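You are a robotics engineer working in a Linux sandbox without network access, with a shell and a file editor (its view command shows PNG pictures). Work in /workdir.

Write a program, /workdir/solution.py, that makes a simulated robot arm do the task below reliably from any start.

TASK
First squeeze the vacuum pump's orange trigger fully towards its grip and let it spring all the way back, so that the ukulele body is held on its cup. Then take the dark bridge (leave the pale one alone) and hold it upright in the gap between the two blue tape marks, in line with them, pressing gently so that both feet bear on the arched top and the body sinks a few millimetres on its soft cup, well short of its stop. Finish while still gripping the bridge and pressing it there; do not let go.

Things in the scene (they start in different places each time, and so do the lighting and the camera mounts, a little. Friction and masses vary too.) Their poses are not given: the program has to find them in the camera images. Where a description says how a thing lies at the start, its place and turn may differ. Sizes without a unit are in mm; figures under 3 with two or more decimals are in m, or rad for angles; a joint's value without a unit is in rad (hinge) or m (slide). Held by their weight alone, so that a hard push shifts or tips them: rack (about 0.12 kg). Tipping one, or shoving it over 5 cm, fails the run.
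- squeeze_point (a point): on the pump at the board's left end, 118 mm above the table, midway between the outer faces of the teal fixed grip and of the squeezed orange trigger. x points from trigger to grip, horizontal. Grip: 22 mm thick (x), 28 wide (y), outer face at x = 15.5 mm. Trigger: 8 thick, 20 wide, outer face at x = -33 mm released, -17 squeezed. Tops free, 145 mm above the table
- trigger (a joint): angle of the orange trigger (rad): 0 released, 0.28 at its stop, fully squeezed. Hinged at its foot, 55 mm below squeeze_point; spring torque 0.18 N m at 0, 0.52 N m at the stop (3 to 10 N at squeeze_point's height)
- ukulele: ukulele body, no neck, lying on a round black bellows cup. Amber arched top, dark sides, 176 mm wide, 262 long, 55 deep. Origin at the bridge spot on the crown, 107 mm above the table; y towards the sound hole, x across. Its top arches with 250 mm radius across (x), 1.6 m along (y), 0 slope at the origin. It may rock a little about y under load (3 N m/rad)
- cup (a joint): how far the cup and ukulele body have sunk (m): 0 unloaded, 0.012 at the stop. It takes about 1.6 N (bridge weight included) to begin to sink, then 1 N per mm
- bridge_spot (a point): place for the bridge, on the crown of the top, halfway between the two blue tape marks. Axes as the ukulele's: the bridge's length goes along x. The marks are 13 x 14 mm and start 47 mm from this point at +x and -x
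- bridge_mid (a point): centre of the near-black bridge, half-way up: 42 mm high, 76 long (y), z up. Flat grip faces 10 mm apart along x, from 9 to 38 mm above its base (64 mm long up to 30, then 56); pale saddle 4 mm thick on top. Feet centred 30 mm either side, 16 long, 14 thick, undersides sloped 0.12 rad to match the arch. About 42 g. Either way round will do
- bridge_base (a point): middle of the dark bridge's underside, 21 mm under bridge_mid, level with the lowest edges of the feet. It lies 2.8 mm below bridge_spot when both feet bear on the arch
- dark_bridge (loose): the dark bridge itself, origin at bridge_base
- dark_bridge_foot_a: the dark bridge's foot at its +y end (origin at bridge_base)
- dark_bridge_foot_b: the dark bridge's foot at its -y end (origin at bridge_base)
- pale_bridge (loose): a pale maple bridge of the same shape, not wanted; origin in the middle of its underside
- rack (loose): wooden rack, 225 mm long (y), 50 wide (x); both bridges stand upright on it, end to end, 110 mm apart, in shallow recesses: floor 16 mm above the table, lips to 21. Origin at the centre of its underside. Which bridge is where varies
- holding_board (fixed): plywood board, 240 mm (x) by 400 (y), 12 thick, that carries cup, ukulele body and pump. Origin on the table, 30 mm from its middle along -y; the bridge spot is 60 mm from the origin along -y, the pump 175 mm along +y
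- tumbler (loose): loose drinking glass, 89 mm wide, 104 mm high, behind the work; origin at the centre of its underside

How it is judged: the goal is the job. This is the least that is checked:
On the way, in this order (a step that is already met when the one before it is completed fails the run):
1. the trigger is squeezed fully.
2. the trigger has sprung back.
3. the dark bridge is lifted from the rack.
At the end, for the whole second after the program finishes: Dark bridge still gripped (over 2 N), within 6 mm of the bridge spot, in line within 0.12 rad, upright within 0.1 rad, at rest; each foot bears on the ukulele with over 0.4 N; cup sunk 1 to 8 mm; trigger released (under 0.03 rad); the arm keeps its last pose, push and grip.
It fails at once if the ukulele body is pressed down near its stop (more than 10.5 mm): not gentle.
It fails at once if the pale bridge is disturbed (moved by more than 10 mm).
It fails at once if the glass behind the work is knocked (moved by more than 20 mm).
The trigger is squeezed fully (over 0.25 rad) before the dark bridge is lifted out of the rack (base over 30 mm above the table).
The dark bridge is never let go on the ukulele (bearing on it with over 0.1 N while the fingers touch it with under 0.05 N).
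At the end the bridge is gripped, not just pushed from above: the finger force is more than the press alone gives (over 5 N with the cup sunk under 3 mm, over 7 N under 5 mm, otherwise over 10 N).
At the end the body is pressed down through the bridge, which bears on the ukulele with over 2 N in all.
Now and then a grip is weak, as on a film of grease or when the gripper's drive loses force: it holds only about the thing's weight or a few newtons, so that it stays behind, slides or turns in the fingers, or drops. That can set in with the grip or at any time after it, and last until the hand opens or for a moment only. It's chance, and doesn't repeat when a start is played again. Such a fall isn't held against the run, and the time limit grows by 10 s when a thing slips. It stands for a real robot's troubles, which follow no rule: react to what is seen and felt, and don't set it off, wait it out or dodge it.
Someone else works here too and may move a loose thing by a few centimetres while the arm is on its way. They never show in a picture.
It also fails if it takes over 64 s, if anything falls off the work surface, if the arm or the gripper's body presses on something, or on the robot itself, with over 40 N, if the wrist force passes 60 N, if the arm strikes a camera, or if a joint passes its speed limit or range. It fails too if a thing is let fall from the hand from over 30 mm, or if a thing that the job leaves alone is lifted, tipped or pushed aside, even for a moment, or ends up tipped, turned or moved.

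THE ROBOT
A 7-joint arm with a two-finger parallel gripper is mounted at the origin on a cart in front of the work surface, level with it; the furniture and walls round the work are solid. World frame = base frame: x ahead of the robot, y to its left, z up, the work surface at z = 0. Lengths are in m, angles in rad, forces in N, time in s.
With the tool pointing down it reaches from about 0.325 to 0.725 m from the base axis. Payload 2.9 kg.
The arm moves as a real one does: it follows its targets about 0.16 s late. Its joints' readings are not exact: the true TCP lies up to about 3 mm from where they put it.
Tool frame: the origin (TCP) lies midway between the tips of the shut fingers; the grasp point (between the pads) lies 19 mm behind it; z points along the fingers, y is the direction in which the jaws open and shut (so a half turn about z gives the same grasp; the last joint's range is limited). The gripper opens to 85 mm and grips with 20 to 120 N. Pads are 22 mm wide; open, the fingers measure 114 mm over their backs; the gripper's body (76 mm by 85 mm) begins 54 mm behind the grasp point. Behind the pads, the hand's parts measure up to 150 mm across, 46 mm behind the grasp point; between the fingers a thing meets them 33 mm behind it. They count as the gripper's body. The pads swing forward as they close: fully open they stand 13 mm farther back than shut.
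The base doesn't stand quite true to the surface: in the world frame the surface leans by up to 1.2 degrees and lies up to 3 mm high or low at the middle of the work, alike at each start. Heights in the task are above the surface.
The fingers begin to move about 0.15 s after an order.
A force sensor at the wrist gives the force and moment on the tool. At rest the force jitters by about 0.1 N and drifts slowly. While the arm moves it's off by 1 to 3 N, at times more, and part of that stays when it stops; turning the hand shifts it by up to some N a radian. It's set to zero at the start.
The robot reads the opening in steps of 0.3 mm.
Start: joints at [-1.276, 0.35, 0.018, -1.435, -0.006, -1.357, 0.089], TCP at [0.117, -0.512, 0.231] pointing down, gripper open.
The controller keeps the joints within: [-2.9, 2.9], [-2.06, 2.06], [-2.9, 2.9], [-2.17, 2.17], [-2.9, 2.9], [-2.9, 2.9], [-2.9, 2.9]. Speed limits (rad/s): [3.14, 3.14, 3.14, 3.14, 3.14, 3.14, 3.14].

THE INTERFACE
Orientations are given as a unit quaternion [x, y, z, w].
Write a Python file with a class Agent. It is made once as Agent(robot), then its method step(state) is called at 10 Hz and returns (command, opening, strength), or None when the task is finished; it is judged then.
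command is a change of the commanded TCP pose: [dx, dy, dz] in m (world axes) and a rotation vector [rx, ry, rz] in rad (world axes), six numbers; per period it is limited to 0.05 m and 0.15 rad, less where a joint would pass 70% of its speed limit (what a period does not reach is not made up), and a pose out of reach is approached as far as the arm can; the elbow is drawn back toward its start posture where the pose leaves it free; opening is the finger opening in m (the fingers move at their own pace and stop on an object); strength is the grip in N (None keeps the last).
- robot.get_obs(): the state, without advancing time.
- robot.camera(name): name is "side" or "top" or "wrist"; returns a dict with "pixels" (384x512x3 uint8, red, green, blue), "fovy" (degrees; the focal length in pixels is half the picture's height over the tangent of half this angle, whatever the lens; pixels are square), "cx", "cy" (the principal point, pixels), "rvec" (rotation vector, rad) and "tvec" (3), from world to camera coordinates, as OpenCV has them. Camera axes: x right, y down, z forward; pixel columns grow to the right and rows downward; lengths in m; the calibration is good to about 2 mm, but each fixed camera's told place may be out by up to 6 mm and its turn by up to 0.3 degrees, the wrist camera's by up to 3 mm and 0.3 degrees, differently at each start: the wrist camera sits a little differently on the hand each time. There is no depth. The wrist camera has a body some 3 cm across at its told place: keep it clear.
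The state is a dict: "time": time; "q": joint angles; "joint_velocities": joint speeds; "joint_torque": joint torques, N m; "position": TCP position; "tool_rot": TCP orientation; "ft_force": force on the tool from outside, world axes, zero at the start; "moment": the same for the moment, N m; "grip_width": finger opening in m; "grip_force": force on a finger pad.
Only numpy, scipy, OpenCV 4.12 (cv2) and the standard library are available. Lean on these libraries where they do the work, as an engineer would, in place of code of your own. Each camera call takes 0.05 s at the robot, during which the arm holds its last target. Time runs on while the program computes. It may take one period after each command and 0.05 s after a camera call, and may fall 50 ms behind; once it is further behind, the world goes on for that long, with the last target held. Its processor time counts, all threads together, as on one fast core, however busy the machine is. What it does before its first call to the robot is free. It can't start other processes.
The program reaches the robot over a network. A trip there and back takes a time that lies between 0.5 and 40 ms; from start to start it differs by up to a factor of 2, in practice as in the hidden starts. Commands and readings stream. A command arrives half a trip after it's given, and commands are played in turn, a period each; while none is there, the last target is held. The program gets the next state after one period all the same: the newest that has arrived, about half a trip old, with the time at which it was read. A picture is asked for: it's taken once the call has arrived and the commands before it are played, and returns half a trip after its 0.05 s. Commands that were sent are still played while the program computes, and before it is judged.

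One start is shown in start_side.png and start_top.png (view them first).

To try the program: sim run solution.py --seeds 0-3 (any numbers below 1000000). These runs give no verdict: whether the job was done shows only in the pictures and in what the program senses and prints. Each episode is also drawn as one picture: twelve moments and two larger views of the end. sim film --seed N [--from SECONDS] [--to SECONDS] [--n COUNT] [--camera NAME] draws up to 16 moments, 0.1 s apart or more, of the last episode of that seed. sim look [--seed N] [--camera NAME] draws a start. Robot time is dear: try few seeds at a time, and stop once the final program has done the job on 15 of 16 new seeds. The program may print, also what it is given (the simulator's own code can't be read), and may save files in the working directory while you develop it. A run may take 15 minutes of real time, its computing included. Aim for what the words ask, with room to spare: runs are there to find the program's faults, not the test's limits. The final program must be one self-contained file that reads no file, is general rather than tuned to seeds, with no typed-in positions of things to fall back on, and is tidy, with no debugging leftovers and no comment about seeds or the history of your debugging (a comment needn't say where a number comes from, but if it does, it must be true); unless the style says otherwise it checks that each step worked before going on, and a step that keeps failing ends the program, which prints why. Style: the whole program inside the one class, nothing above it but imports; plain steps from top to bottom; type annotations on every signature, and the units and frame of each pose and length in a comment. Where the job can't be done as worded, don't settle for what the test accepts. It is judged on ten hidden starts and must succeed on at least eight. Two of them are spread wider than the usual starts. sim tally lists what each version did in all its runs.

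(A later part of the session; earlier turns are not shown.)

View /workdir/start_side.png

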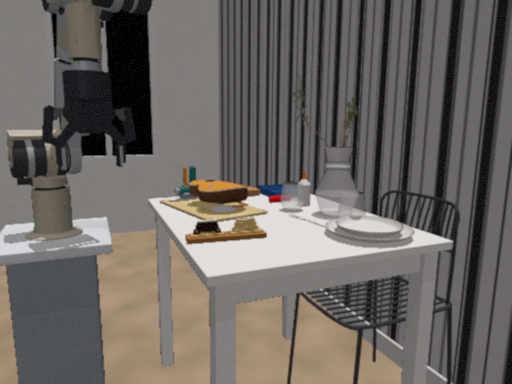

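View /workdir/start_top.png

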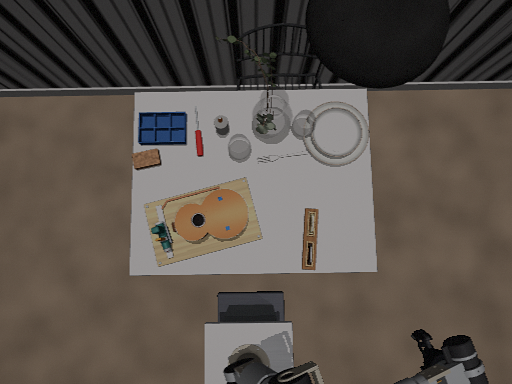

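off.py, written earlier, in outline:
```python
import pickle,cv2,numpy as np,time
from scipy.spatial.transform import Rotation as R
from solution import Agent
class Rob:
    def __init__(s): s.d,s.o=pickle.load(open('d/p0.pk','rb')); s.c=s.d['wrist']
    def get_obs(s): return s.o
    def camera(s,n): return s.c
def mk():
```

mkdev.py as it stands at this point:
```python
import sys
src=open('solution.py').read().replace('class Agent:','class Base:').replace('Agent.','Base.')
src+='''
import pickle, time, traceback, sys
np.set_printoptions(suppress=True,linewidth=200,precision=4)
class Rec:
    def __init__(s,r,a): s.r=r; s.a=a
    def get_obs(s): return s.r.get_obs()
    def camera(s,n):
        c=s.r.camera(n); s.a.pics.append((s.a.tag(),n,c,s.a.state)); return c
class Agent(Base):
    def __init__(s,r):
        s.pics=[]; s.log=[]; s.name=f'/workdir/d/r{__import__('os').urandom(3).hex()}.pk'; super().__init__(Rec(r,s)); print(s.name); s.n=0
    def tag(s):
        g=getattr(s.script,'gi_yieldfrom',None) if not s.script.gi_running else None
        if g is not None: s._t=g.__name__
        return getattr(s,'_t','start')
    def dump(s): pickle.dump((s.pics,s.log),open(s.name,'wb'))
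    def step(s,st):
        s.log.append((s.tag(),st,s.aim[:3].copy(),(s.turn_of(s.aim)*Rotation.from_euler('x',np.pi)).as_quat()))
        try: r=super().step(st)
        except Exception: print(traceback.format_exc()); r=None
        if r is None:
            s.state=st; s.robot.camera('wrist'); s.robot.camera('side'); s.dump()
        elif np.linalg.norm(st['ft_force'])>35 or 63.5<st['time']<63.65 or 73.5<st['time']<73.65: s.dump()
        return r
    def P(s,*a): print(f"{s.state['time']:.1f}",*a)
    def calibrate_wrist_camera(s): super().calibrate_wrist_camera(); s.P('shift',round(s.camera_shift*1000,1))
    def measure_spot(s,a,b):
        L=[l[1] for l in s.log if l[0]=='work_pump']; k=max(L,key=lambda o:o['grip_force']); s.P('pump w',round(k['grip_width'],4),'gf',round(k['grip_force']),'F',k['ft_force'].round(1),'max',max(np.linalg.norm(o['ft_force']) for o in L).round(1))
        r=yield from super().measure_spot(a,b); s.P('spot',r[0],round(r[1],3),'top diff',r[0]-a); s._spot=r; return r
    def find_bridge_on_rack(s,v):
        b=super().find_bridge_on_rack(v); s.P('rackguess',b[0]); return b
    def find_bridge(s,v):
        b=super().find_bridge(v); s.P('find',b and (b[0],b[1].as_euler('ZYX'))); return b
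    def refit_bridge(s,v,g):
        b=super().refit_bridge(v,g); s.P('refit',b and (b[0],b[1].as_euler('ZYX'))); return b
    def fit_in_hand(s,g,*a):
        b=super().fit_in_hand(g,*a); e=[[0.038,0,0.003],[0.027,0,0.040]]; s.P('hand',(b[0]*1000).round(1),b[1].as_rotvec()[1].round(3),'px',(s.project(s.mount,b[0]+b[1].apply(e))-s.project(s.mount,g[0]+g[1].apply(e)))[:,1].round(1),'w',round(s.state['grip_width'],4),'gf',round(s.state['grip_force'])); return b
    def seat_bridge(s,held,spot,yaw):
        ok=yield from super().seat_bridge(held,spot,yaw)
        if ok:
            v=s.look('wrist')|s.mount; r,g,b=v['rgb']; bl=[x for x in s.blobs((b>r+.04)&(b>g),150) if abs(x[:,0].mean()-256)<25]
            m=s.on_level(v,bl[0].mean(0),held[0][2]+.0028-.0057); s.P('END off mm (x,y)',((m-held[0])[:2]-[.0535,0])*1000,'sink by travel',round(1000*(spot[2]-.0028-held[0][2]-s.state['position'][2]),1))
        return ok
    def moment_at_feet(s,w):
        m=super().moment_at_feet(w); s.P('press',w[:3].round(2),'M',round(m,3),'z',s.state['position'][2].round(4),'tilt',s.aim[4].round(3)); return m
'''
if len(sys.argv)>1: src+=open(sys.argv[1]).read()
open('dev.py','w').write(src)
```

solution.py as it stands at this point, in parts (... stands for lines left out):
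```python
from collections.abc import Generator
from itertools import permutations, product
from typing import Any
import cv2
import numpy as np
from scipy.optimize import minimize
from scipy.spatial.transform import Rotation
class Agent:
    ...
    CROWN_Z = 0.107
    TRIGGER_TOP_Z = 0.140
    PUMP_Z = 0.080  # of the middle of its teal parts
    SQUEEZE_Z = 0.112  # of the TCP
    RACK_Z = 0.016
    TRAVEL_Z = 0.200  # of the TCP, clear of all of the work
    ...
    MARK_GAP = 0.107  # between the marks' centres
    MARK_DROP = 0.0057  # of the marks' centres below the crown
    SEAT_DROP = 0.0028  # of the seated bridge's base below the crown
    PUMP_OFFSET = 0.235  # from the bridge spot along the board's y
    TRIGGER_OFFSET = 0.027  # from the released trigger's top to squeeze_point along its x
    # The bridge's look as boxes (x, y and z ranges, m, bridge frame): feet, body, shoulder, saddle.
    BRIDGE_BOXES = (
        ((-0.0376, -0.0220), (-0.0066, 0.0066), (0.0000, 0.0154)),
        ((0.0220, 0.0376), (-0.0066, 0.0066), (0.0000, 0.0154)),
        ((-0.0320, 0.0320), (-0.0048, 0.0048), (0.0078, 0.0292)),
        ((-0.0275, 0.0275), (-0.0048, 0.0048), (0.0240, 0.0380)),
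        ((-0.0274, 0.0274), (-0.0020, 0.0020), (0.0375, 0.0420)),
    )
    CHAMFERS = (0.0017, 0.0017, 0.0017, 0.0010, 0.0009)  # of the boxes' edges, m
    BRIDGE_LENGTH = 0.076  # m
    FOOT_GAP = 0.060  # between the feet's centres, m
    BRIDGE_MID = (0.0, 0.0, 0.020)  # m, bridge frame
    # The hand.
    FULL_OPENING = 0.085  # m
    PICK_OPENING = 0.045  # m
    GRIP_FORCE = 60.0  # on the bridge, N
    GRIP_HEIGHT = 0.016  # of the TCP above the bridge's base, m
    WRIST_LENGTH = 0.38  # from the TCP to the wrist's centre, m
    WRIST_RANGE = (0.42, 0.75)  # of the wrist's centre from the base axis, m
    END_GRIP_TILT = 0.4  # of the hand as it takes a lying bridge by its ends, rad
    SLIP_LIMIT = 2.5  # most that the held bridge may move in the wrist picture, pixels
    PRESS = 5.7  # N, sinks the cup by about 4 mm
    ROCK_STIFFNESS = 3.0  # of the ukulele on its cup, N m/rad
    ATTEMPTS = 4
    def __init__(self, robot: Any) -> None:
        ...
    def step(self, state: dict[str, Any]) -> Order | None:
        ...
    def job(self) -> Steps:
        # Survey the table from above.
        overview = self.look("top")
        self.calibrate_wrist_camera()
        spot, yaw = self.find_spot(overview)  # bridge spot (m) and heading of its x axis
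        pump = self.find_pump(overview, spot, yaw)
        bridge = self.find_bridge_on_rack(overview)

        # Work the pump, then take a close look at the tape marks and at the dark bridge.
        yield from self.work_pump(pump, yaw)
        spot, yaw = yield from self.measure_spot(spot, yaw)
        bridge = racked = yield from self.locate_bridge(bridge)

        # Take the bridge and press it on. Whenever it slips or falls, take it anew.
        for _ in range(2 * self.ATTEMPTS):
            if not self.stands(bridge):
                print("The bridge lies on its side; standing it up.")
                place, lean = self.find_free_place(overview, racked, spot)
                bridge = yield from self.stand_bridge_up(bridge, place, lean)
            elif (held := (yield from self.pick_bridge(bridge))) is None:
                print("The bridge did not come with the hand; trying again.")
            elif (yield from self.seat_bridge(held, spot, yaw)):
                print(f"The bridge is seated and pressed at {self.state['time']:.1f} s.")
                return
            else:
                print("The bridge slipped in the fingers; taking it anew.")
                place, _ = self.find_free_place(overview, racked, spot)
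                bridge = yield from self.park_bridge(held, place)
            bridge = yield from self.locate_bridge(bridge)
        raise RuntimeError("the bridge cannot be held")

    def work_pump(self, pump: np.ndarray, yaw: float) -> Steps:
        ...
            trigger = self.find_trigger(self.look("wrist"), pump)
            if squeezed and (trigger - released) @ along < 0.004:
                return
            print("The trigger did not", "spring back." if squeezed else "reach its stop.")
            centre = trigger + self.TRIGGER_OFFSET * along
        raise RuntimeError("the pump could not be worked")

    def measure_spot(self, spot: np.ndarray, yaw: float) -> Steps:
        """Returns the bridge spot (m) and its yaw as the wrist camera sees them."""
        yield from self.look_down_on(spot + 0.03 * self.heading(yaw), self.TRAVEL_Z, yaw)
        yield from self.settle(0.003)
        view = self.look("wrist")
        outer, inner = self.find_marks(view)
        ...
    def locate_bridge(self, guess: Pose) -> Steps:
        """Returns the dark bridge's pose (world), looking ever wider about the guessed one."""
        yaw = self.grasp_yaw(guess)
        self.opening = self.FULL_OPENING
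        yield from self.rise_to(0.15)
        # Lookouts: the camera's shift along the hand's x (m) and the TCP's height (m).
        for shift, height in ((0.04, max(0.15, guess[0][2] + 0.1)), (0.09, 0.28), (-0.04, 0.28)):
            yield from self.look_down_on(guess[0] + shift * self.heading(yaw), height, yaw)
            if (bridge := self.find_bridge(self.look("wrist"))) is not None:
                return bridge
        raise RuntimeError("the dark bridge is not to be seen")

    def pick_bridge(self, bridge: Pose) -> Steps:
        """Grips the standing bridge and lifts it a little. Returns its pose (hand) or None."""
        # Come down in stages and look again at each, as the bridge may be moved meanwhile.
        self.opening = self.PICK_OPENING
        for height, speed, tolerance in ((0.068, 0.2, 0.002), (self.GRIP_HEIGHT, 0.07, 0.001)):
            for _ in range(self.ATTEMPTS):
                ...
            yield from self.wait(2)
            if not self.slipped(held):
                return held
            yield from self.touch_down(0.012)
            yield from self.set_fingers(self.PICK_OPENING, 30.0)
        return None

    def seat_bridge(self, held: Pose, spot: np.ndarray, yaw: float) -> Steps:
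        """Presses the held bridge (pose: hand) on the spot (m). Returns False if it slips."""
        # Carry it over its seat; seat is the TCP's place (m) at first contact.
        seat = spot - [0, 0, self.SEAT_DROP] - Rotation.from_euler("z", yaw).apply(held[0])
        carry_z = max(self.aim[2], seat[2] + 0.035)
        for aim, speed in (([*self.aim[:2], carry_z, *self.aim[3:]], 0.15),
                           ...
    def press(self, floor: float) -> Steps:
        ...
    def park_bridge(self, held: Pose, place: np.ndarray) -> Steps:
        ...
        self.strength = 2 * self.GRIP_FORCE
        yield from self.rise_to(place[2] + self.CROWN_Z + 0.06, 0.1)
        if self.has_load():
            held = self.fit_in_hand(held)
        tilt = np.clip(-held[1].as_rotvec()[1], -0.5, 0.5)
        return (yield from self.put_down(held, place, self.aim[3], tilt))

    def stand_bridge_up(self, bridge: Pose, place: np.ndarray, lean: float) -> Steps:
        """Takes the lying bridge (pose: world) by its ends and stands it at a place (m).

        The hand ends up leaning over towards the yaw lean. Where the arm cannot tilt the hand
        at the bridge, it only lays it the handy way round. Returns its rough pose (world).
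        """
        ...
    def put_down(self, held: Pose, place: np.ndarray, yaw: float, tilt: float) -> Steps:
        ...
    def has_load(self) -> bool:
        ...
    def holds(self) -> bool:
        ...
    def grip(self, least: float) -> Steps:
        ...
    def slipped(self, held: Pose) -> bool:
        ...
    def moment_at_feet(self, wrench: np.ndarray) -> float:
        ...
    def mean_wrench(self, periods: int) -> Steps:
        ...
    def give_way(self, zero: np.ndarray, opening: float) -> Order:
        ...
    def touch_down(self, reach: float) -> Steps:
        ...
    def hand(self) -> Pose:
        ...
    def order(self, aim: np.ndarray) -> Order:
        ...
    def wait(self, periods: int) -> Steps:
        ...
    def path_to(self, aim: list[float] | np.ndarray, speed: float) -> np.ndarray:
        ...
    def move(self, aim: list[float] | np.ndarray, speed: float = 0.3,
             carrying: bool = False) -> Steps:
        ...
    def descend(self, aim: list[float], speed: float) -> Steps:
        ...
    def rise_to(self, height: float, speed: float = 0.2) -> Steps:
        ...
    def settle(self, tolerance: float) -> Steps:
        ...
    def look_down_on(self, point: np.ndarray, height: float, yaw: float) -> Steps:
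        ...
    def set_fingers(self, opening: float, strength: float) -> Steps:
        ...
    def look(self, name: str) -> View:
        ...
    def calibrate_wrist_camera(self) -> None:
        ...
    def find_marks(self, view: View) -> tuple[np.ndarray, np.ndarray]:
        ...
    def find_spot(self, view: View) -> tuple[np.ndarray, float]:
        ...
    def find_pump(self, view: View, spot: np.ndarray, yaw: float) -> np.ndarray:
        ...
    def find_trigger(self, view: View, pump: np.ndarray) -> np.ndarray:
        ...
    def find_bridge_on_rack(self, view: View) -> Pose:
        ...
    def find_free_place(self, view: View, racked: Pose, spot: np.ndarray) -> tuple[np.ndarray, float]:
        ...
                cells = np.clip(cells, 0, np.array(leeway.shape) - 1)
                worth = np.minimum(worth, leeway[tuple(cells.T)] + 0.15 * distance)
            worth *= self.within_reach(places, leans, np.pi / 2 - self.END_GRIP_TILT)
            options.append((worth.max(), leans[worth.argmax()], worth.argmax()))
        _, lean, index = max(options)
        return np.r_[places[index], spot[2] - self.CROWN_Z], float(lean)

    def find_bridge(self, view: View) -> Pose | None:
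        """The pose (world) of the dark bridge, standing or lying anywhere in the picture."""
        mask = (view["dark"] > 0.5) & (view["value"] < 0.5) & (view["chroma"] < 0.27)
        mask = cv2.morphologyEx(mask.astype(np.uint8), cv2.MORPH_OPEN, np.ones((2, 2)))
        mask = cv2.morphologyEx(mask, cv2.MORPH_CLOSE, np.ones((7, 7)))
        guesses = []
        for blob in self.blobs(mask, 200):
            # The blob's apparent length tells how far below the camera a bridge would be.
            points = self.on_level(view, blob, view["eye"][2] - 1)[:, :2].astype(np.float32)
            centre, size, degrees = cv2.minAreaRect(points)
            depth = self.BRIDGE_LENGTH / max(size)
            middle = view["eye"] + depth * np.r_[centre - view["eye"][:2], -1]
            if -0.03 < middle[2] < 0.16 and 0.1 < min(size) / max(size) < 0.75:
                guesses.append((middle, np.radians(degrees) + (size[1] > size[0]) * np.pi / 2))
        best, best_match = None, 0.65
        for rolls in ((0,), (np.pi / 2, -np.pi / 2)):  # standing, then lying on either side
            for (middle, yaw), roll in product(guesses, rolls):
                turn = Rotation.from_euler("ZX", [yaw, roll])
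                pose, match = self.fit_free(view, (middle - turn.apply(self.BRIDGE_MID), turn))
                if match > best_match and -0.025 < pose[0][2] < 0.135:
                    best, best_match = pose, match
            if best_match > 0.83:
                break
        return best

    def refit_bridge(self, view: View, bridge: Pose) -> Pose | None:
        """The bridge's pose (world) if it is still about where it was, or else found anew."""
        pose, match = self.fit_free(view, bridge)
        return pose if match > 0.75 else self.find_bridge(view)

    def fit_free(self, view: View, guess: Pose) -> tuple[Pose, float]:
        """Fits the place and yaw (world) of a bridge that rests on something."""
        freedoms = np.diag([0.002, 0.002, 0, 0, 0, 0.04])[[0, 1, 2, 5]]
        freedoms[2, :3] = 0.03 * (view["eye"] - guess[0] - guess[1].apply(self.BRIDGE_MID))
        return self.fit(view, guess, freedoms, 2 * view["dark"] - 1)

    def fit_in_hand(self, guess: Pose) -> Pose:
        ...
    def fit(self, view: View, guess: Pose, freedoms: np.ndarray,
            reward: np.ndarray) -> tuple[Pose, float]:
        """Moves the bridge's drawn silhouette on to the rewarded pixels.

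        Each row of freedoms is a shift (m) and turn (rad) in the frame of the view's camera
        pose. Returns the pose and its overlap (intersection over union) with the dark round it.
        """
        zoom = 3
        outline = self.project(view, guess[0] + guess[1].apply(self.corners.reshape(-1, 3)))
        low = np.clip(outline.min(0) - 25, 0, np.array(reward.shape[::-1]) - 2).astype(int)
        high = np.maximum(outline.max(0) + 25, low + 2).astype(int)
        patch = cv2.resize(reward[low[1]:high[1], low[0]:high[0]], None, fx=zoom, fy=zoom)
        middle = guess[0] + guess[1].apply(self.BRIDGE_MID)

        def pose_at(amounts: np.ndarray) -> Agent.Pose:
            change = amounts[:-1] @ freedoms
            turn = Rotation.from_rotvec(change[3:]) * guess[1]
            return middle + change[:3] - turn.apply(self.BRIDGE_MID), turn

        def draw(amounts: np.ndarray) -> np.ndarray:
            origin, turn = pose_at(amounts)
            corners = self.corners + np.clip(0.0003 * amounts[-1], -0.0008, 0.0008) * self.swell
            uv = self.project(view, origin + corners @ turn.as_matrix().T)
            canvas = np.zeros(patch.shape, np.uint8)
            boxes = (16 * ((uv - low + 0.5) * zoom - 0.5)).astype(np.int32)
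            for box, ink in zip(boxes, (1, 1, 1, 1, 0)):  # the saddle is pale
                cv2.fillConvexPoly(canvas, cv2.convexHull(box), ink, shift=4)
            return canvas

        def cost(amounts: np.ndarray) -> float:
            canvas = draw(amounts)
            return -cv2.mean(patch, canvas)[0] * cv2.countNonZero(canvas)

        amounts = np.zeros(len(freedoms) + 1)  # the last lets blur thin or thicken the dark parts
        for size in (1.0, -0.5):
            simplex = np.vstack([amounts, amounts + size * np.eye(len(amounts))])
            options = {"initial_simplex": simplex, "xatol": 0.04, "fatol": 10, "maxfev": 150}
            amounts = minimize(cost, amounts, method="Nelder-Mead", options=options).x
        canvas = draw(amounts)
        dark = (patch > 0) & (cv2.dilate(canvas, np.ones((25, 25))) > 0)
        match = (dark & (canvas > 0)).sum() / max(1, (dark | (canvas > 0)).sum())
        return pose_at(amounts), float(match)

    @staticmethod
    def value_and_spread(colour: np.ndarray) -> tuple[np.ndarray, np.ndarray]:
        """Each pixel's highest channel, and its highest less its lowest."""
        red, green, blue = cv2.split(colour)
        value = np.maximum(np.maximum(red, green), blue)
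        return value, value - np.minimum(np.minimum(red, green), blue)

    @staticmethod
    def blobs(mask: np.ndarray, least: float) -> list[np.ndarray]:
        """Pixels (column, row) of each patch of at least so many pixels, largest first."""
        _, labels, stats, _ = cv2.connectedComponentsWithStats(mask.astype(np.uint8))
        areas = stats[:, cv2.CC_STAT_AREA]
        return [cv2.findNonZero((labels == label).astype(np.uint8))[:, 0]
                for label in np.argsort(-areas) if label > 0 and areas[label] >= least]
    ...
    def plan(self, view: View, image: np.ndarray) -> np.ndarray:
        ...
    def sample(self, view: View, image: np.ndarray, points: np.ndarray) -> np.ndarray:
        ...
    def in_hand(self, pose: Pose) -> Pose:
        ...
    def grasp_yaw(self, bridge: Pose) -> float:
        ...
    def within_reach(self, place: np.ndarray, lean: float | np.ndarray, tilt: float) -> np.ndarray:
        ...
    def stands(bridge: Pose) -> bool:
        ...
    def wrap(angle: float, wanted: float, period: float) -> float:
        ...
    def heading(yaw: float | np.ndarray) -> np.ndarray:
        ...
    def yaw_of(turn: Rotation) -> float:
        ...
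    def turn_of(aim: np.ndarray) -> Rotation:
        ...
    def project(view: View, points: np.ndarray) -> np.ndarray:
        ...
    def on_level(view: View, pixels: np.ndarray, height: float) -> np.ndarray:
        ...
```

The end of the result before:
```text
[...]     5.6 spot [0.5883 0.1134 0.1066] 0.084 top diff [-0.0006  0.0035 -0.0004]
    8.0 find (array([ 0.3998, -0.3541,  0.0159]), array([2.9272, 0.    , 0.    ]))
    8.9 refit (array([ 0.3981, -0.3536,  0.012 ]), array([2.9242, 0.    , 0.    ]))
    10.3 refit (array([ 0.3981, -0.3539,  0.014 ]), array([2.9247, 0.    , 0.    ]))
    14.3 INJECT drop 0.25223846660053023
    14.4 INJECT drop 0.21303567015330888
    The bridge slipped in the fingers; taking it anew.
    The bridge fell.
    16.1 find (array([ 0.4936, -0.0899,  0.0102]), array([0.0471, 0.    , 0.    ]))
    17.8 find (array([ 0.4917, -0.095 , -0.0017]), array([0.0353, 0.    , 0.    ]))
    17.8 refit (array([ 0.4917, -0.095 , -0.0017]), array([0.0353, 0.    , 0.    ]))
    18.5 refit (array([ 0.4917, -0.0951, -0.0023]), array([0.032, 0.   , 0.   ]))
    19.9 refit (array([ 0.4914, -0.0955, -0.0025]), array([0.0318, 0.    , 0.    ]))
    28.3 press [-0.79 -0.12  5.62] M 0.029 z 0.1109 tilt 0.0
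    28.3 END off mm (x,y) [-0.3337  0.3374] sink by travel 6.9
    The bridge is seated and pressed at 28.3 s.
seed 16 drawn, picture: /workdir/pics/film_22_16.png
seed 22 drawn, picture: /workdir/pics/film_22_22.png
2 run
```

```bash
cd /workdir; cat > t10.py <<'E'
from off import *
import sys
r,a=mk(); a.camera_shift=0; ims=[]
of=a.fit_free
def ff(v,g):
    q=of(v,g); print('    ',q[0][0],q[0][1].as_euler('ZYX')[2].round(1),round(q[1],2)); return q
a.fit_free=ff
for f,ts in (('r61d6ac',(7.2,34.8)),('rd2bc19',(14.5,18.1,19.3,20.4)),('r6b3c73',(16.1,17.8))):
    P,L=pickle.load(open(f'd/{f}.pk','rb'))
    for t,n,c,o in P:
        if n=='wrist' and any(abs(o['time']-x)<.06 for x in ts):
            print(f,o['time']); r.c=c; v=a.look('wrist'); b=a.find_bridge(v); im=c['pixels'][...,::-1].copy()
            if b:
                for bx in a.project(v,b[0]+a.corners@b[1].as_matrix().T): cv2.polylines(im,[cv2.convexHull(bx.astype('i4'))],True,(0,255,0))
            m=(v['dark']>.5)&(v['value']<.5)&(v['chroma']<.27)
            ims.append(np.vstack([im,(np.dstack([v['dark'],m,m])*255).astype('u1')]))
cv2.imwrite('m.png',np.vstack([np.hstack(ims[:4]),np.hstack(ims[4:8])]))
E
python3 t10.py
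```

View /workdir/m.png

```text
r61d6ac 7.1833
     [ 0.4799 -0.0006  0.0515] 0.0 0.83
     [ 0.4122 -0.1705  0.0178] 0.0 0.82
     [0.4785 0.0073 0.0302] 1.6 0.79
     [0.4945 0.0039 0.0831] -1.6 0.9
     [ 0.4052 -0.1664 -0.7614] 1.6 0.52
     [ 0.4064 -0.1984 -0.8907] -1.6 0.49
r61d6ac 34.7917
     [0.5233 0.0602 0.0982] 0.0 0.82
     [ 0.5136  0.0013 -1.0054] 1.6 0.47
     [ 0.0711  0.141  -2.6464] -1.6 0.37
rd2bc19 14.4833
     [ 0.4615 -0.3194  0.0125] 0.0 0.75
     [ 0.4085 -0.3699 -0.0721] 1.6 0.61
     [ 0.3728 -0.457  -0.1395] -1.6 0.68
rd2bc19 18.0917
rd2bc19 19.2667
rd2bc19 20.4333
     [ 0.1268 -0.1038  0.0221] 0.0 0.69
     [ 0.0878 -0.0898  0.0131] 1.6 0.68
     [ 0.1386 -0.1009  0.0336] -1.6 0.73
r6b3c73 16.1
     [ 0.4936 -0.0903  0.0102] 0.0 0.85
r6b3c73 17.775
     [0.5708 0.0242 0.0578] 0.0 0.78
     [ 0.4917 -0.0954 -0.0017] 0.0 0.88
```

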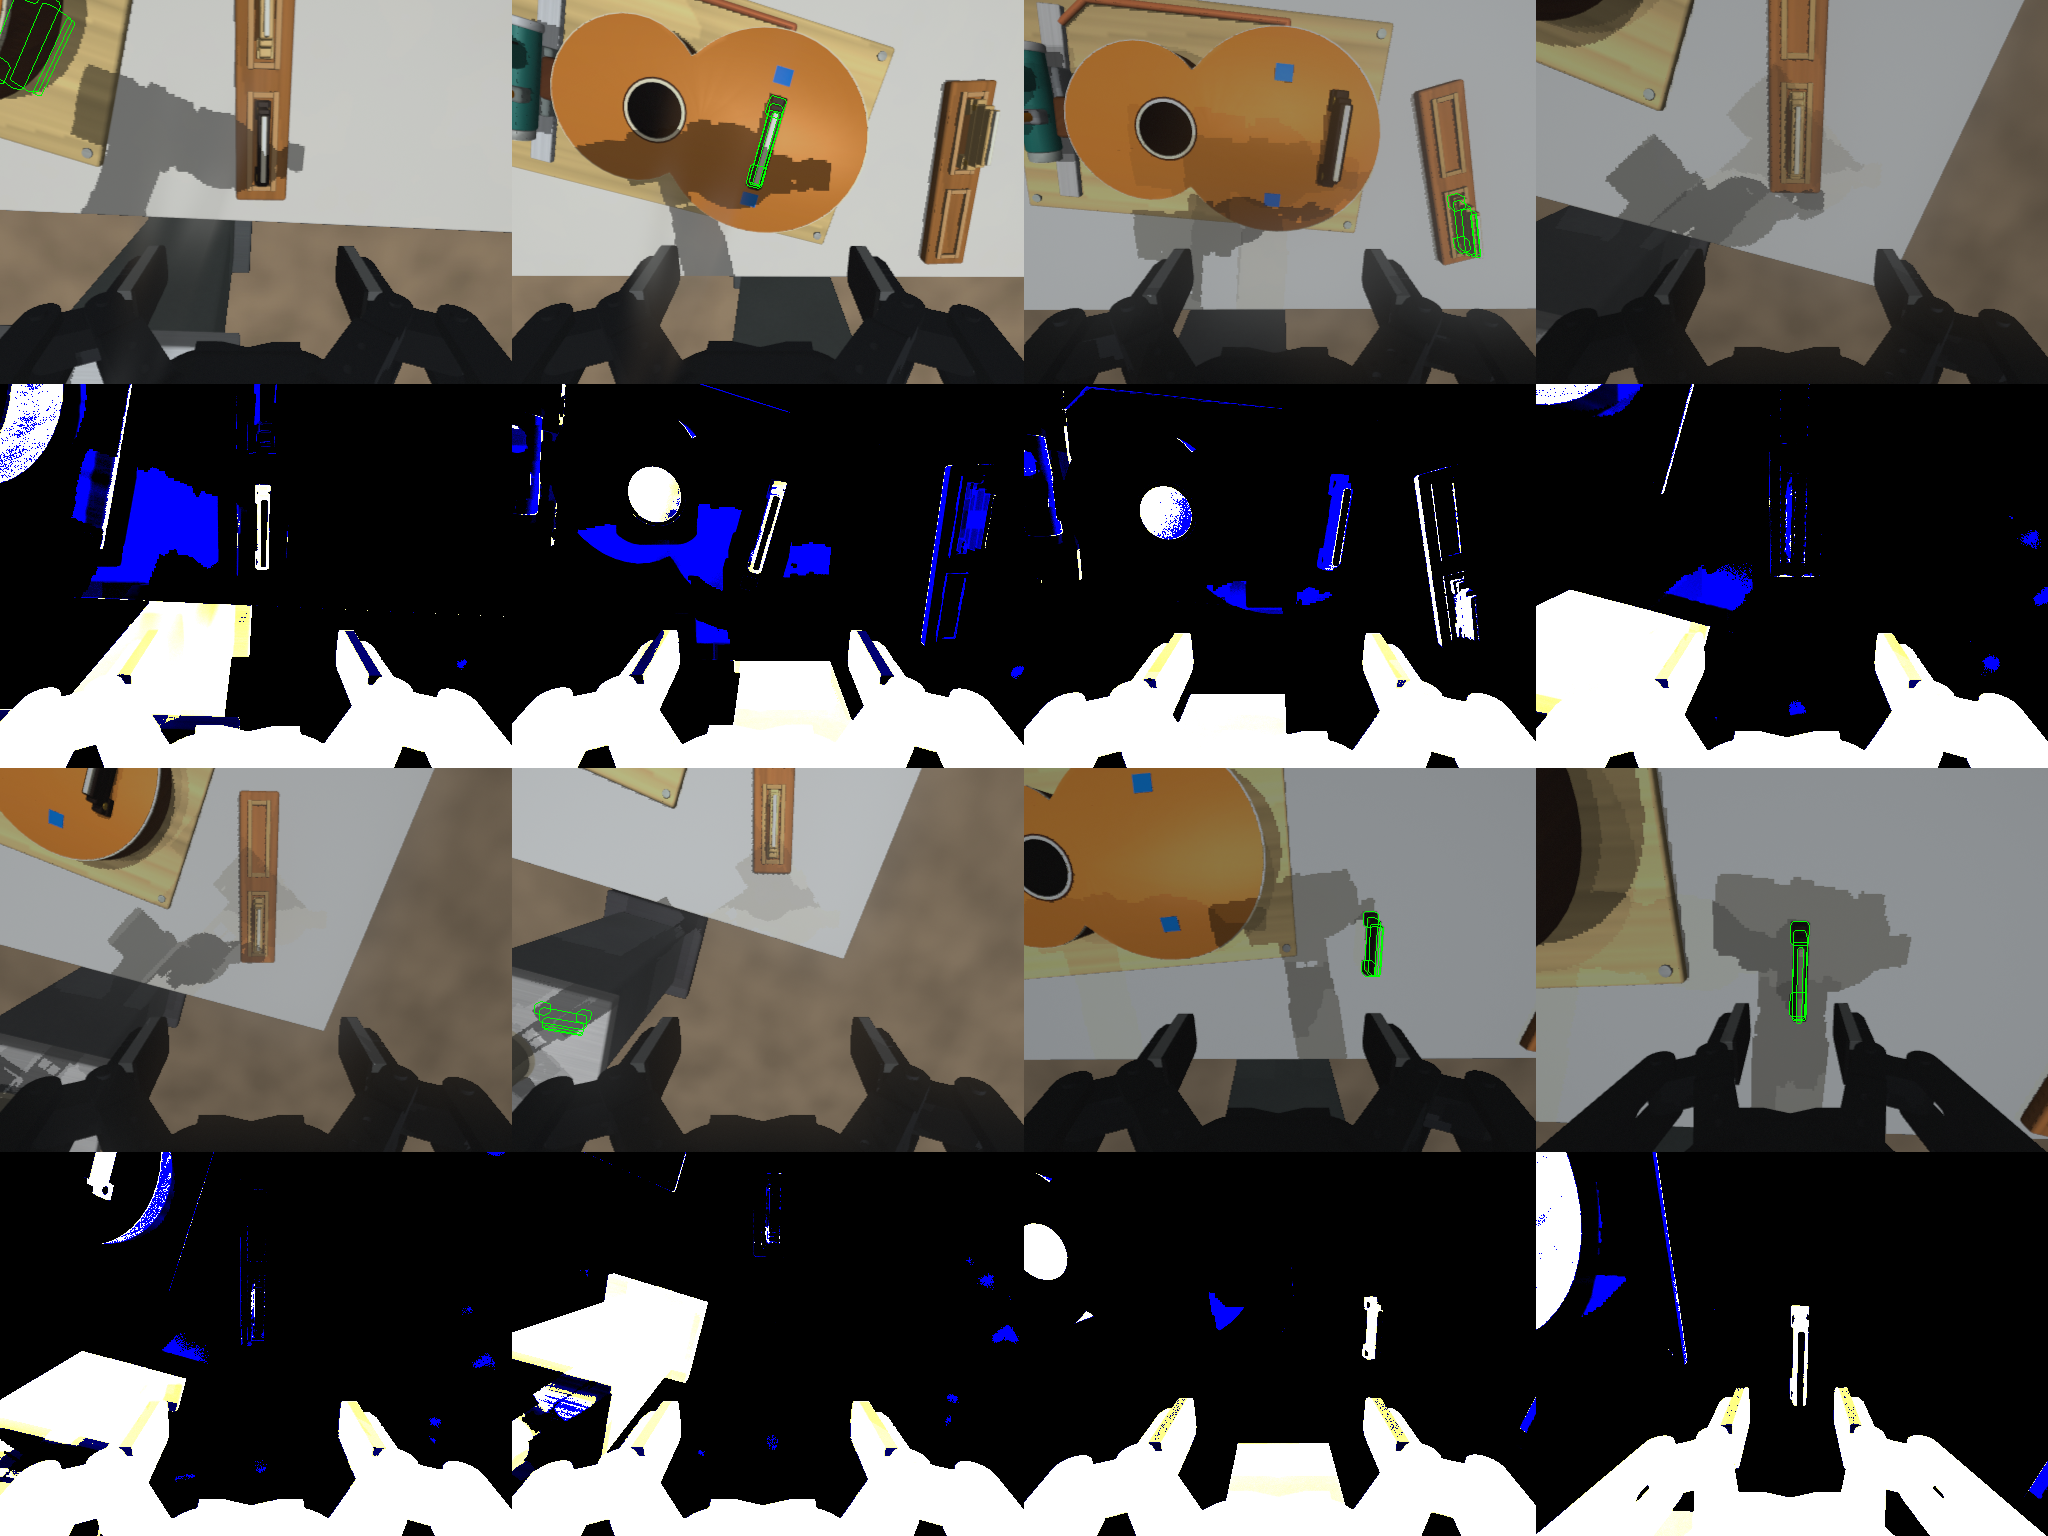

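```bash
cd /workdir; python3 - <<'E'
s=open('solution.py').read()
def rep(a,b):
    global s
    assert s.count(a)==1,a
    s=s.replace(a,b)
rep("(0.0375, 0.0420)","(0.0345, 0.0420)")
rep("(-0.0274, 0.0274)","(-0.0271, 0.0271)")
rep("0.0010, 0.0009)","0.0028, 0.0010)")
a=s.index("    def find_bridge(self"); b=s.index("    def fit_free(")
s=s[:a]+'''    def find_bridge(self, view: View, near: np.ndarray, radius: float) -> Pose | None:
        """The pose (world) of the dark bridge, standing or lying within radius of a point (m)."""
        mask = ((view["dark"] > 0.5) & (view["value"] < 0.45)).astype(np.uint8)
        mask = cv2.morphologyEx(mask, cv2.MORPH_OPEN, np.ones((2, 2)))
        mask = cv2.morphologyEx(mask, cv2.MORPH_CLOSE, np.ones((7, 7)))
        guesses = []
        for blob in self.blobs(mask, 200):
            # The blob's apparent length tells how far below the camera a bridge would be.
            points = self.on_level(view, blob, view["eye"][2] - 1)[:, :2].astype(np.float32)
            centre, size, degrees = cv2.minAreaRect(points)
            depth = self.BRIDGE_LENGTH / max(size)
            middle = view["eye"] + depth * np.r_[centre - view["eye"][:2], -1]
            if (-0.03 < middle[2] < 0.16 and 0.1 < min(size) / max(size) < 0.75
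                    and np.linalg.norm((middle - near)[:2]) < radius):
                guesses.append((middle, np.radians(degrees) + (size[1] > size[0]) * np.pi / 2))

        best, best_match = None, self.LEAST_MATCH
        for rolls in ((0,), (np.pi / 2, -np.pi / 2)):  # standing, then lying on either side
            for (middle, yaw), roll in product(guesses, rolls):
                turn = Rotation.from_euler("ZX", [yaw, roll])
                pose, match = self.fit_free(view, (middle - turn.apply(self.BRIDGE_MID), turn))
                height = pose[0][2]
                supported = -0.02 < height < 0.045 or abs(height - self.CROWN_Z) < 0.025
                if match > best_match and supported and 0.3 < np.linalg.norm(pose[0][:2]) < 0.8:
                    best, best_match = pose, match
            if best_match > 0.85:
                break
        return best

    def refit_bridge(self, view: View, bridge: Pose) -> Pose | None:
        """The bridge's pose (world) if it is still about where it was, or else found anew."""
        pose, match = self.fit_free(view, bridge)
        return pose if match > self.LEAST_MATCH else self.find_bridge(view, bridge[0], 0.1)

'''+s[b:]
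rep('''self.find_bridge(self.look("wrist"))''','''self.find_bridge(self.look("wrist"), guess[0], radius)''')
rep('''        # Lookouts: the camera's shift along the hand's x (m) and the TCP's height (m).
        for shift, height in ((0.04, max(0.15, guess[0][2] + 0.1)), (0.09, 0.28), (-0.04, 0.28)):
''','''        # Lookouts (m): the camera's shift along the hand's x, the TCP's height, the search radius.
        close = max(0.15, guess[0][2] + 0.1)
        for shift, height, radius in ((0.04, close, 0.16), (0.09, 0.28, 0.4), (-0.04, 0.28, 0.4)):
''')
rep("    PRESS =","    LEAST_MATCH = 0.72  # of a fit, for it to count as the bridge, see fit()\n    PRESS =")
rep('''            for box, ink in zip(boxes, (1, 1, 1, 1, 0)):  # the saddle is pale
''','''            for box, ink in zip(boxes, inks):
''')
rep('''        middle = guess[0] + guess[1].apply(self.BRIDGE_MID)

''','''        middle = guess[0] + guess[1].apply(self.BRIDGE_MID)
        inks = (1, 1, 1, 1, 0) if self.stands(guess) else (1, 1, 1, 1)  # the saddle is pale

''')
a=s.index("        canvas = draw(amounts)\n        dark ="); b=s.index("    @staticmethod\n    def value_and_spread")
s=s[:a]+'''
        canvas = draw(amounts)
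        inside = canvas > 0
        ring = cv2.dilate(canvas, np.ones((25, 25))) > cv2.dilate(canvas, np.ones((7, 7)))
        whole = inside.any() and not (canvas[[0, -1]].any() or canvas[:, [0, -1]].any())
        if not whole or np.median(value[inside]) > min(0.42, 0.66 * np.median(value[ring])):
            return pose_at(amounts), 0.0
        return pose_at(amounts), float(np.mean(patch[inside] > 0) - np.mean(patch[ring] > 0))

'''+s[b:]
rep('''        patch = cv2.resize(reward[low[1]:high[1], low[0]:high[0]], None, fx=zoom, fy=zoom)
''','''        patch, value = (cv2.resize(image[low[1]:high[1], low[0]:high[0]], None, fx=zoom, fy=zoom)
                        for image in (reward, view["value"]))
''')
rep('''pose. Returns the pose and its overlap (intersection over union) with the dark round it.
''','''pose. Returns the pose and its match: the dark share inside the silhouette less that of a
        ring round it, or 0 if it is cut off or not clearly darker than the ring.
''')
open('solution.py','w').write(s)
s=open('mkdev.py').read()
s=s.replace("def find_bridge(s,v):","def find_bridge(s,v,*a):").replace("b=super().find_bridge(v); s.P('find',b and (b[0],b[1].as_euler('ZYX')))","b=super().find_bridge(v,*a); s.P('find',b and (b[0],b[1].as_euler('ZYX'),s._m))")
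s=s.replace("    def refit_bridge","    def fit_free(s,v,g):\n        q=super().fit_free(v,g); s._m=round(q[1],2); return q\n    def refit_bridge").replace("s.P('refit',b and (b[0],b[1].as_euler('ZYX')))","s.P('refit',b and (b[0],b[1].as_euler('ZYX'),s._m))")
open('mkdev.py','w').write(s)
E
cat > t11.py <<'E'
from off import *
import glob
from multiprocessing import Pool
def job(f):
    r,a=mk(); out=[f]; P,L=pickle.load(open(f,'rb')); of=a.fit_free; tried=[]
    def ff(v,g): q=of(v,g); tried.append(round(q[1],2)); return q
    a.fit_free=ff; r.c=P[1][2]; r.o=P[1][3]; a.camera_shift=0; a.calibrate_wrist_camera(); hz=[]; spot=None; pre=None
    for t,n,c,o in P:
        if n!='wrist': continue
        r.c=c; a.state=o
        if t=='measure_spot':
            v=a.look('wrist'); p,q=a.find_marks(v); spot=v['eye']+.107/np.linalg.norm(p-q)*((p+q)/2-v['eye'])+[0,0,.0057]
        elif t in('locate_bridge','stand_bridge_up') or t=='pick_bridge' and o['grip_width']>.03:
            v=a.look('wrist'); tried.clear(); t0=time.time(); b=a.find_bridge(v,v['eye'],.4); out.append(f"  {o['time']:.1f} {b and (b[0].round(4).tolist(),round(float(b[1].as_euler('ZYX')[2]),1))} {tried} {time.time()-t0:.1f}s"); hz=[]
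            if b: pre=a.in_hand(b)[0]
        elif t in('pick_bridge','seat_bridge') and o['grip_width']>.006:
            h=a.fit_in_hand((np.array([0,0,-.014]),R.identity())); hz.append(np.r_[h[0][[0,2]]*1000,h[1].as_rotvec()[1]])
    o=L[-1][1]
    if o['ft_force'][2]>4 and hz: out.append(f"  TRUE z {1000*(spot[2]-.0028-o['position'][2])-(o['ft_force'][2]-.3-1.6):.1f} pre {pre*1000} hand {np.mean(hz,0)} sd {np.std(hz,0)}")
    return '\n'.join(out)
if __name__=='__main__':
    print('\n'.join(Pool(4).map(job,[f for f in sorted(glob.glob('d/r*.pk')) if 'r02fa40' not in f])))
E
OMP_NUM_THREADS=1 python3 t11.py
```

```text
d/r2195618.pk
  18.2 ([0.5725, -0.3594, 0.012], 0.0) [0.0, 0.93] 0.2s
  19.6 ([0.5713, -0.3585, 0.0096], 0.0) [0.94, 0.0] 0.3s
  20.9 ([0.5725, -0.3591, 0.0142], 0.0) [0.0, 0.95, 0.0] 1.1s
  TRUE z -9.1 pre [  1.4288  -0.1736 -10.1292] hand [ 1.2111 -9.7437  0.0079] sd [0.1071 0.6935 0.0051]
d/r2195620.pk
  18.9 ([0.4335, -0.2796, 0.0203], 0.0) [0.95] 0.1s
  21.5 ([0.4328, -0.2792, 0.0179], 0.0) [0.96, 0.0] 0.2s
  22.9 ([0.4333, -0.2798, 0.0204], 0.0) [0.0, 0.94, 0.0, 0.63] 1.1s
  TRUE z -9.0 pre [ 2.1393 -0.3659 -9.8997] hand [ 2.1612 -9.0913  0.0067] sd [0.1299 0.4099 0.0018]
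d/r4b681c.pk
  17.4 ([0.3977, -0.1932, 0.0211], 0.0) [0.94, 0.0, 0.0, 0.0] 0.8s
  19.7 ([0.3972, -0.1933, 0.0195], 0.0) [0.0, 0.95] 0.3s
  21.0 ([0.3977, -0.1942, 0.0224], 0.0) [0.0, 0.94, 0.0] 1.1s
  TRUE z -15.4 pre [  1.2194  -0.2731 -14.9701] hand [  1.0091 -15.1934   0.0114] sd [0.2917 0.4893 0.0063]
d/r61d6ac.pk
  7.2 ([0.4123, -0.1719, 0.0178], 0.0) [0.0, 0.88] 0.2s
  8.6 ([0.4081, -0.1725, 0.016], 0.0) [0.85, 0.93] 0.2s
  20.5 ([0.4091, -0.1719, 0.0152], 0.0) [0.92] 0.1s
  22.2 ([0.4112, -0.1729, 0.0162], 0.0) [0.95] 0.1s
  23.6 ([0.4112, -0.173, 0.0179], 0.0) [0.0, 0.94] 0.9s
  34.8 ([0.5236, 0.0587, 0.0996], 0.0) [0.85, 0.88, 0.0] 0.3s
  35.9 ([0.5227, 0.0599, 0.0982], 0.0) [0.82, 0.9, 0.0] 0.4s
  37.4 ([0.5236, 0.0589, 0.1024], 0.0) [0.93] 0.2s
  38.4 ([0.5232, 0.0591, 0.1019], 0.0) [0.93] 0.1s
  TRUE z -11.7 pre [ -0.0819   0.3118 -14.5764] hand [  0.18   -13.8033   0.0064] sd [0.0614 0.3331 0.0028]
d/r6afaa5.pk
  7.5 ([0.6313, -0.2476, 0.0152], 0.0) [0.91] 0.1s
  8.6 ([0.6298, -0.2478, 0.0113], 0.0) [0.94, 0.0] 0.2s
  10.3 ([0.6298, -0.2481, 0.0139], 0.0) [0.0, 0.93, 0.0] 1.1s
  23.3 ([0.458, -0.1255, 0.0091], 1.6) [0.0, 0.0, 0.92, 0.73, 0.0, 0.0] 0.6s
  24.2 ([0.4578, -0.1261, 0.0086], 1.6) [0.0, 0.0, 0.0, 0.0, 0.0, 0.92, 0.69, 0.0, 0.0] 1.0s
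  43.0 ([0.4297, -0.1267, 0.0066], 0.0) [0.94] 0.1s
  45.8 ([0.4297, -0.1264, 0.003], 0.0) [0.95] 0.1s
  47.8 ([0.4298, -0.1268, 0.0042], 0.0) [0.0, 0.95] 0.8s
  TRUE z -13.2 pre [  0.6357  -0.431  -14.8229] hand [  2.3579 -11.9815   0.0122] sd [0.0637 0.3353 0.0027]
d/r6b3c73.pk
  8.0 ([0.4, -0.3539, 0.0164], 0.0) [0.94] 0.1s
  8.9 ([0.3981, -0.3534, 0.0126], 0.0) [0.94] 0.1s
  10.3 ([0.3987, -0.3538, 0.0166], 0.0) [0.0, 0.94] 1.0s
  16.1 ([0.4927, -0.0914, 0.0066], 0.0) [0.92] 0.1s
  17.8 ([0.4919, -0.0948, -0.0002], 0.0) [0.0, 0.92] 0.3s
  18.5 ([0.4922, -0.0949, 0.0001], 0.0) [0.92, 0.0] 0.3s
  19.9 ([0.492, -0.0953, 0.0001], 0.0) [0.0, 0.93] 1.0s
  TRUE z -11.2 pre [  0.3362   0.6042 -13.8618] hand [  1.0436 -11.0076   0.0126] sd [0.4392 0.7949 0.0032]
d/rb32d29.pk
  18.6 ([0.4524, -0.3647, 0.0177], 0.0) [0.92] 0.1s
  20.8 ([0.4521, -0.3645, 0.0177], 0.0) [0.95] 0.1s
  22.3 ([0.4522, -0.3651, 0.0182], 0.0) [0.0, 0.96] 0.9s
  TRUE z -15.5 pre [  0.9766  -0.3686 -15.8437] hand [  1.4497 -13.8277   0.0087] sd [0.1752 0.4312 0.0018]
d/rb52822.pk
  17.7 ([0.4647, -0.2649, 0.0174], 0.0) [0.93] 0.1s
  19.0 ([0.463, -0.2647, 0.0152], 0.0) [0.95] 0.1s
  20.6 ([0.4633, -0.2647, 0.0168], 0.0) [0.0, 0.94] 0.4s
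  37.6 ([0.507, -0.3916, 0.0006], 0.0) [0.94] 0.1s
  38.6 ([0.5056, -0.3914, -0.0021], 0.0) [0.0, 0.93] 0.1s
  40.0 ([0.5053, -0.3915, -0.0017], 0.0) [0.0, 0.94] 0.4s
  TRUE z -14.9 pre [ -0.0777   0.7892 -17.219 ] hand [  0.3454 -14.5832   0.0103] sd [0.3218 0.5921 0.0036]
d/rceaf96.pk
  7.3 ([0.4439, -0.3898, 0.0147], 0.0) [0.92] 0.1s
  8.6 ([0.4429, -0.3894, 0.0138], 0.0) [0.93] 0.1s
  10.0 ([0.4429, -0.3893, 0.015], 0.0) [0.0, 0.92] 0.4s
  15.1 ([0.4453, -0.391, 0.0167], 0.0) [0.93] 0.1s
  16.2 ([0.443, -0.3914, 0.0117], 0.0) [0.94] 0.1s
  18.3 ([0.4434, -0.3912, 0.0151], 0.0) [0.0, 0.93] 0.5s
  32.3 ([0.445, -0.2132, -0.0001], 1.6) [0.39, 0.92, 0.74] 0.2s
  33.2 ([0.4451, -0.2136, 0.0012], 1.6) [0.0, 0.93, 0.74] 0.2s
  42.2 ([0.4409, -0.2142, -0.0026], 1.6) [0.42, 0.91, 0.74] 0.2s
  43.2 ([0.4418, -0.2149, 0.0014], 1.6) [0.0, 0.92, 0.69] 0.2s
  60.9 ([0.4396, -0.2136, 0.0004], 0.0) [0.89] 0.1s
  63.8 ([0.4406, -0.214, 0.0046], 0.0) [0.89] 0.1s
  65.6 ([0.4405, -0.2144, 0.0028], 0.0) [0.0, 0.92] 0.5s
  TRUE z -16.8 pre [  0.2697   0.2152 -16.3128] hand [  0.9632 -15.7627   0.0156] sd [0.2722 0.3935 0.0053]
d/rd2bc19.pk
  6.7 ([0.5715, -0.2915, 0.0168], 0.0) [0.0, 0.93] 0.3s
  7.6 ([0.5704, -0.2914, 0.015], 0.0) [0.45, 0.95] 0.5s
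  9.1 ([0.5708, -0.2915, 0.0161], 0.0) [0.0, 0.92, 0.0] 1.2s
  14.5 ([0.5801, -0.1427, 0.1036], 0.0) [0.92, 0.0, 0.0] 0.4s
  16.5 None [0.0, 0.0, 0.0] 0.5s
  18.1 None [] 0.0s
  19.3 None [] 0.0s
  20.4 None [] 0.0s
  21.9 None [] 0.0s
  25.5 None [] 0.0s
d/re8fe23.pk
  16.9 ([0.5556, -0.2068, 0.015], 0.0) [0.91] 0.1s
  17.9 ([0.5544, -0.2067, 0.0118], 0.0) [0.0, 0.93] 0.6s
  19.4 ([0.5544, -0.2069, 0.0139], 0.0) [0.0, 0.0, 0.93] 1.5s
  TRUE z -13.1 pre [ -0.156    0.0005 -15.61  ] hand [  0.2981 -13.336    0.0153] sd [0.2389 0.2928 0.0041]
d/rec84d9.pk
  17.9 ([0.527, -0.3438, 0.0144], 0.0) [0.0, 0.94] 0.1s
  19.8 ([0.5271, -0.3438, 0.018], 0.0) [0.94] 0.1s
  21.2 ([0.5261, -0.3437, 0.0159], 0.0) [0.0, 0.94] 0.5s
  38.4 None [0.0, 0.0, 0.0, 0.0, 0.0, 0.0] 0.4s
  39.6 ([0.3953, -0.4104, -0.0001], 0.0) [0.0, 0.92] 0.2s
  40.9 ([0.3957, -0.4105, 0.0031], 0.0) [0.0, 0.0, 0.93] 0.5s
  TRUE z -13.4 pre [  0.305   -0.2653 -15.7649] hand [  0.558  -14.6885   0.0035] sd [0.1108 0.4266 0.004 ]
d/rf7635a.pk
  18.1 ([0.5544, -0.3475, 0.0163], 0.0) [0.0, 0.91] 0.1s
  19.4 ([0.5537, -0.3473, 0.0153], 0.0) [0.94] 0.1s
  22.1 ([0.5545, -0.3474, 0.0177], 0.0) [0.0, 0.94] 0.5s
  TRUE z -16.0 pre [  1.1026  -0.253  -13.3562] hand [ -0.2138 -17.1493   0.0043] sd [0.3412 1.3342 0.0076]
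```

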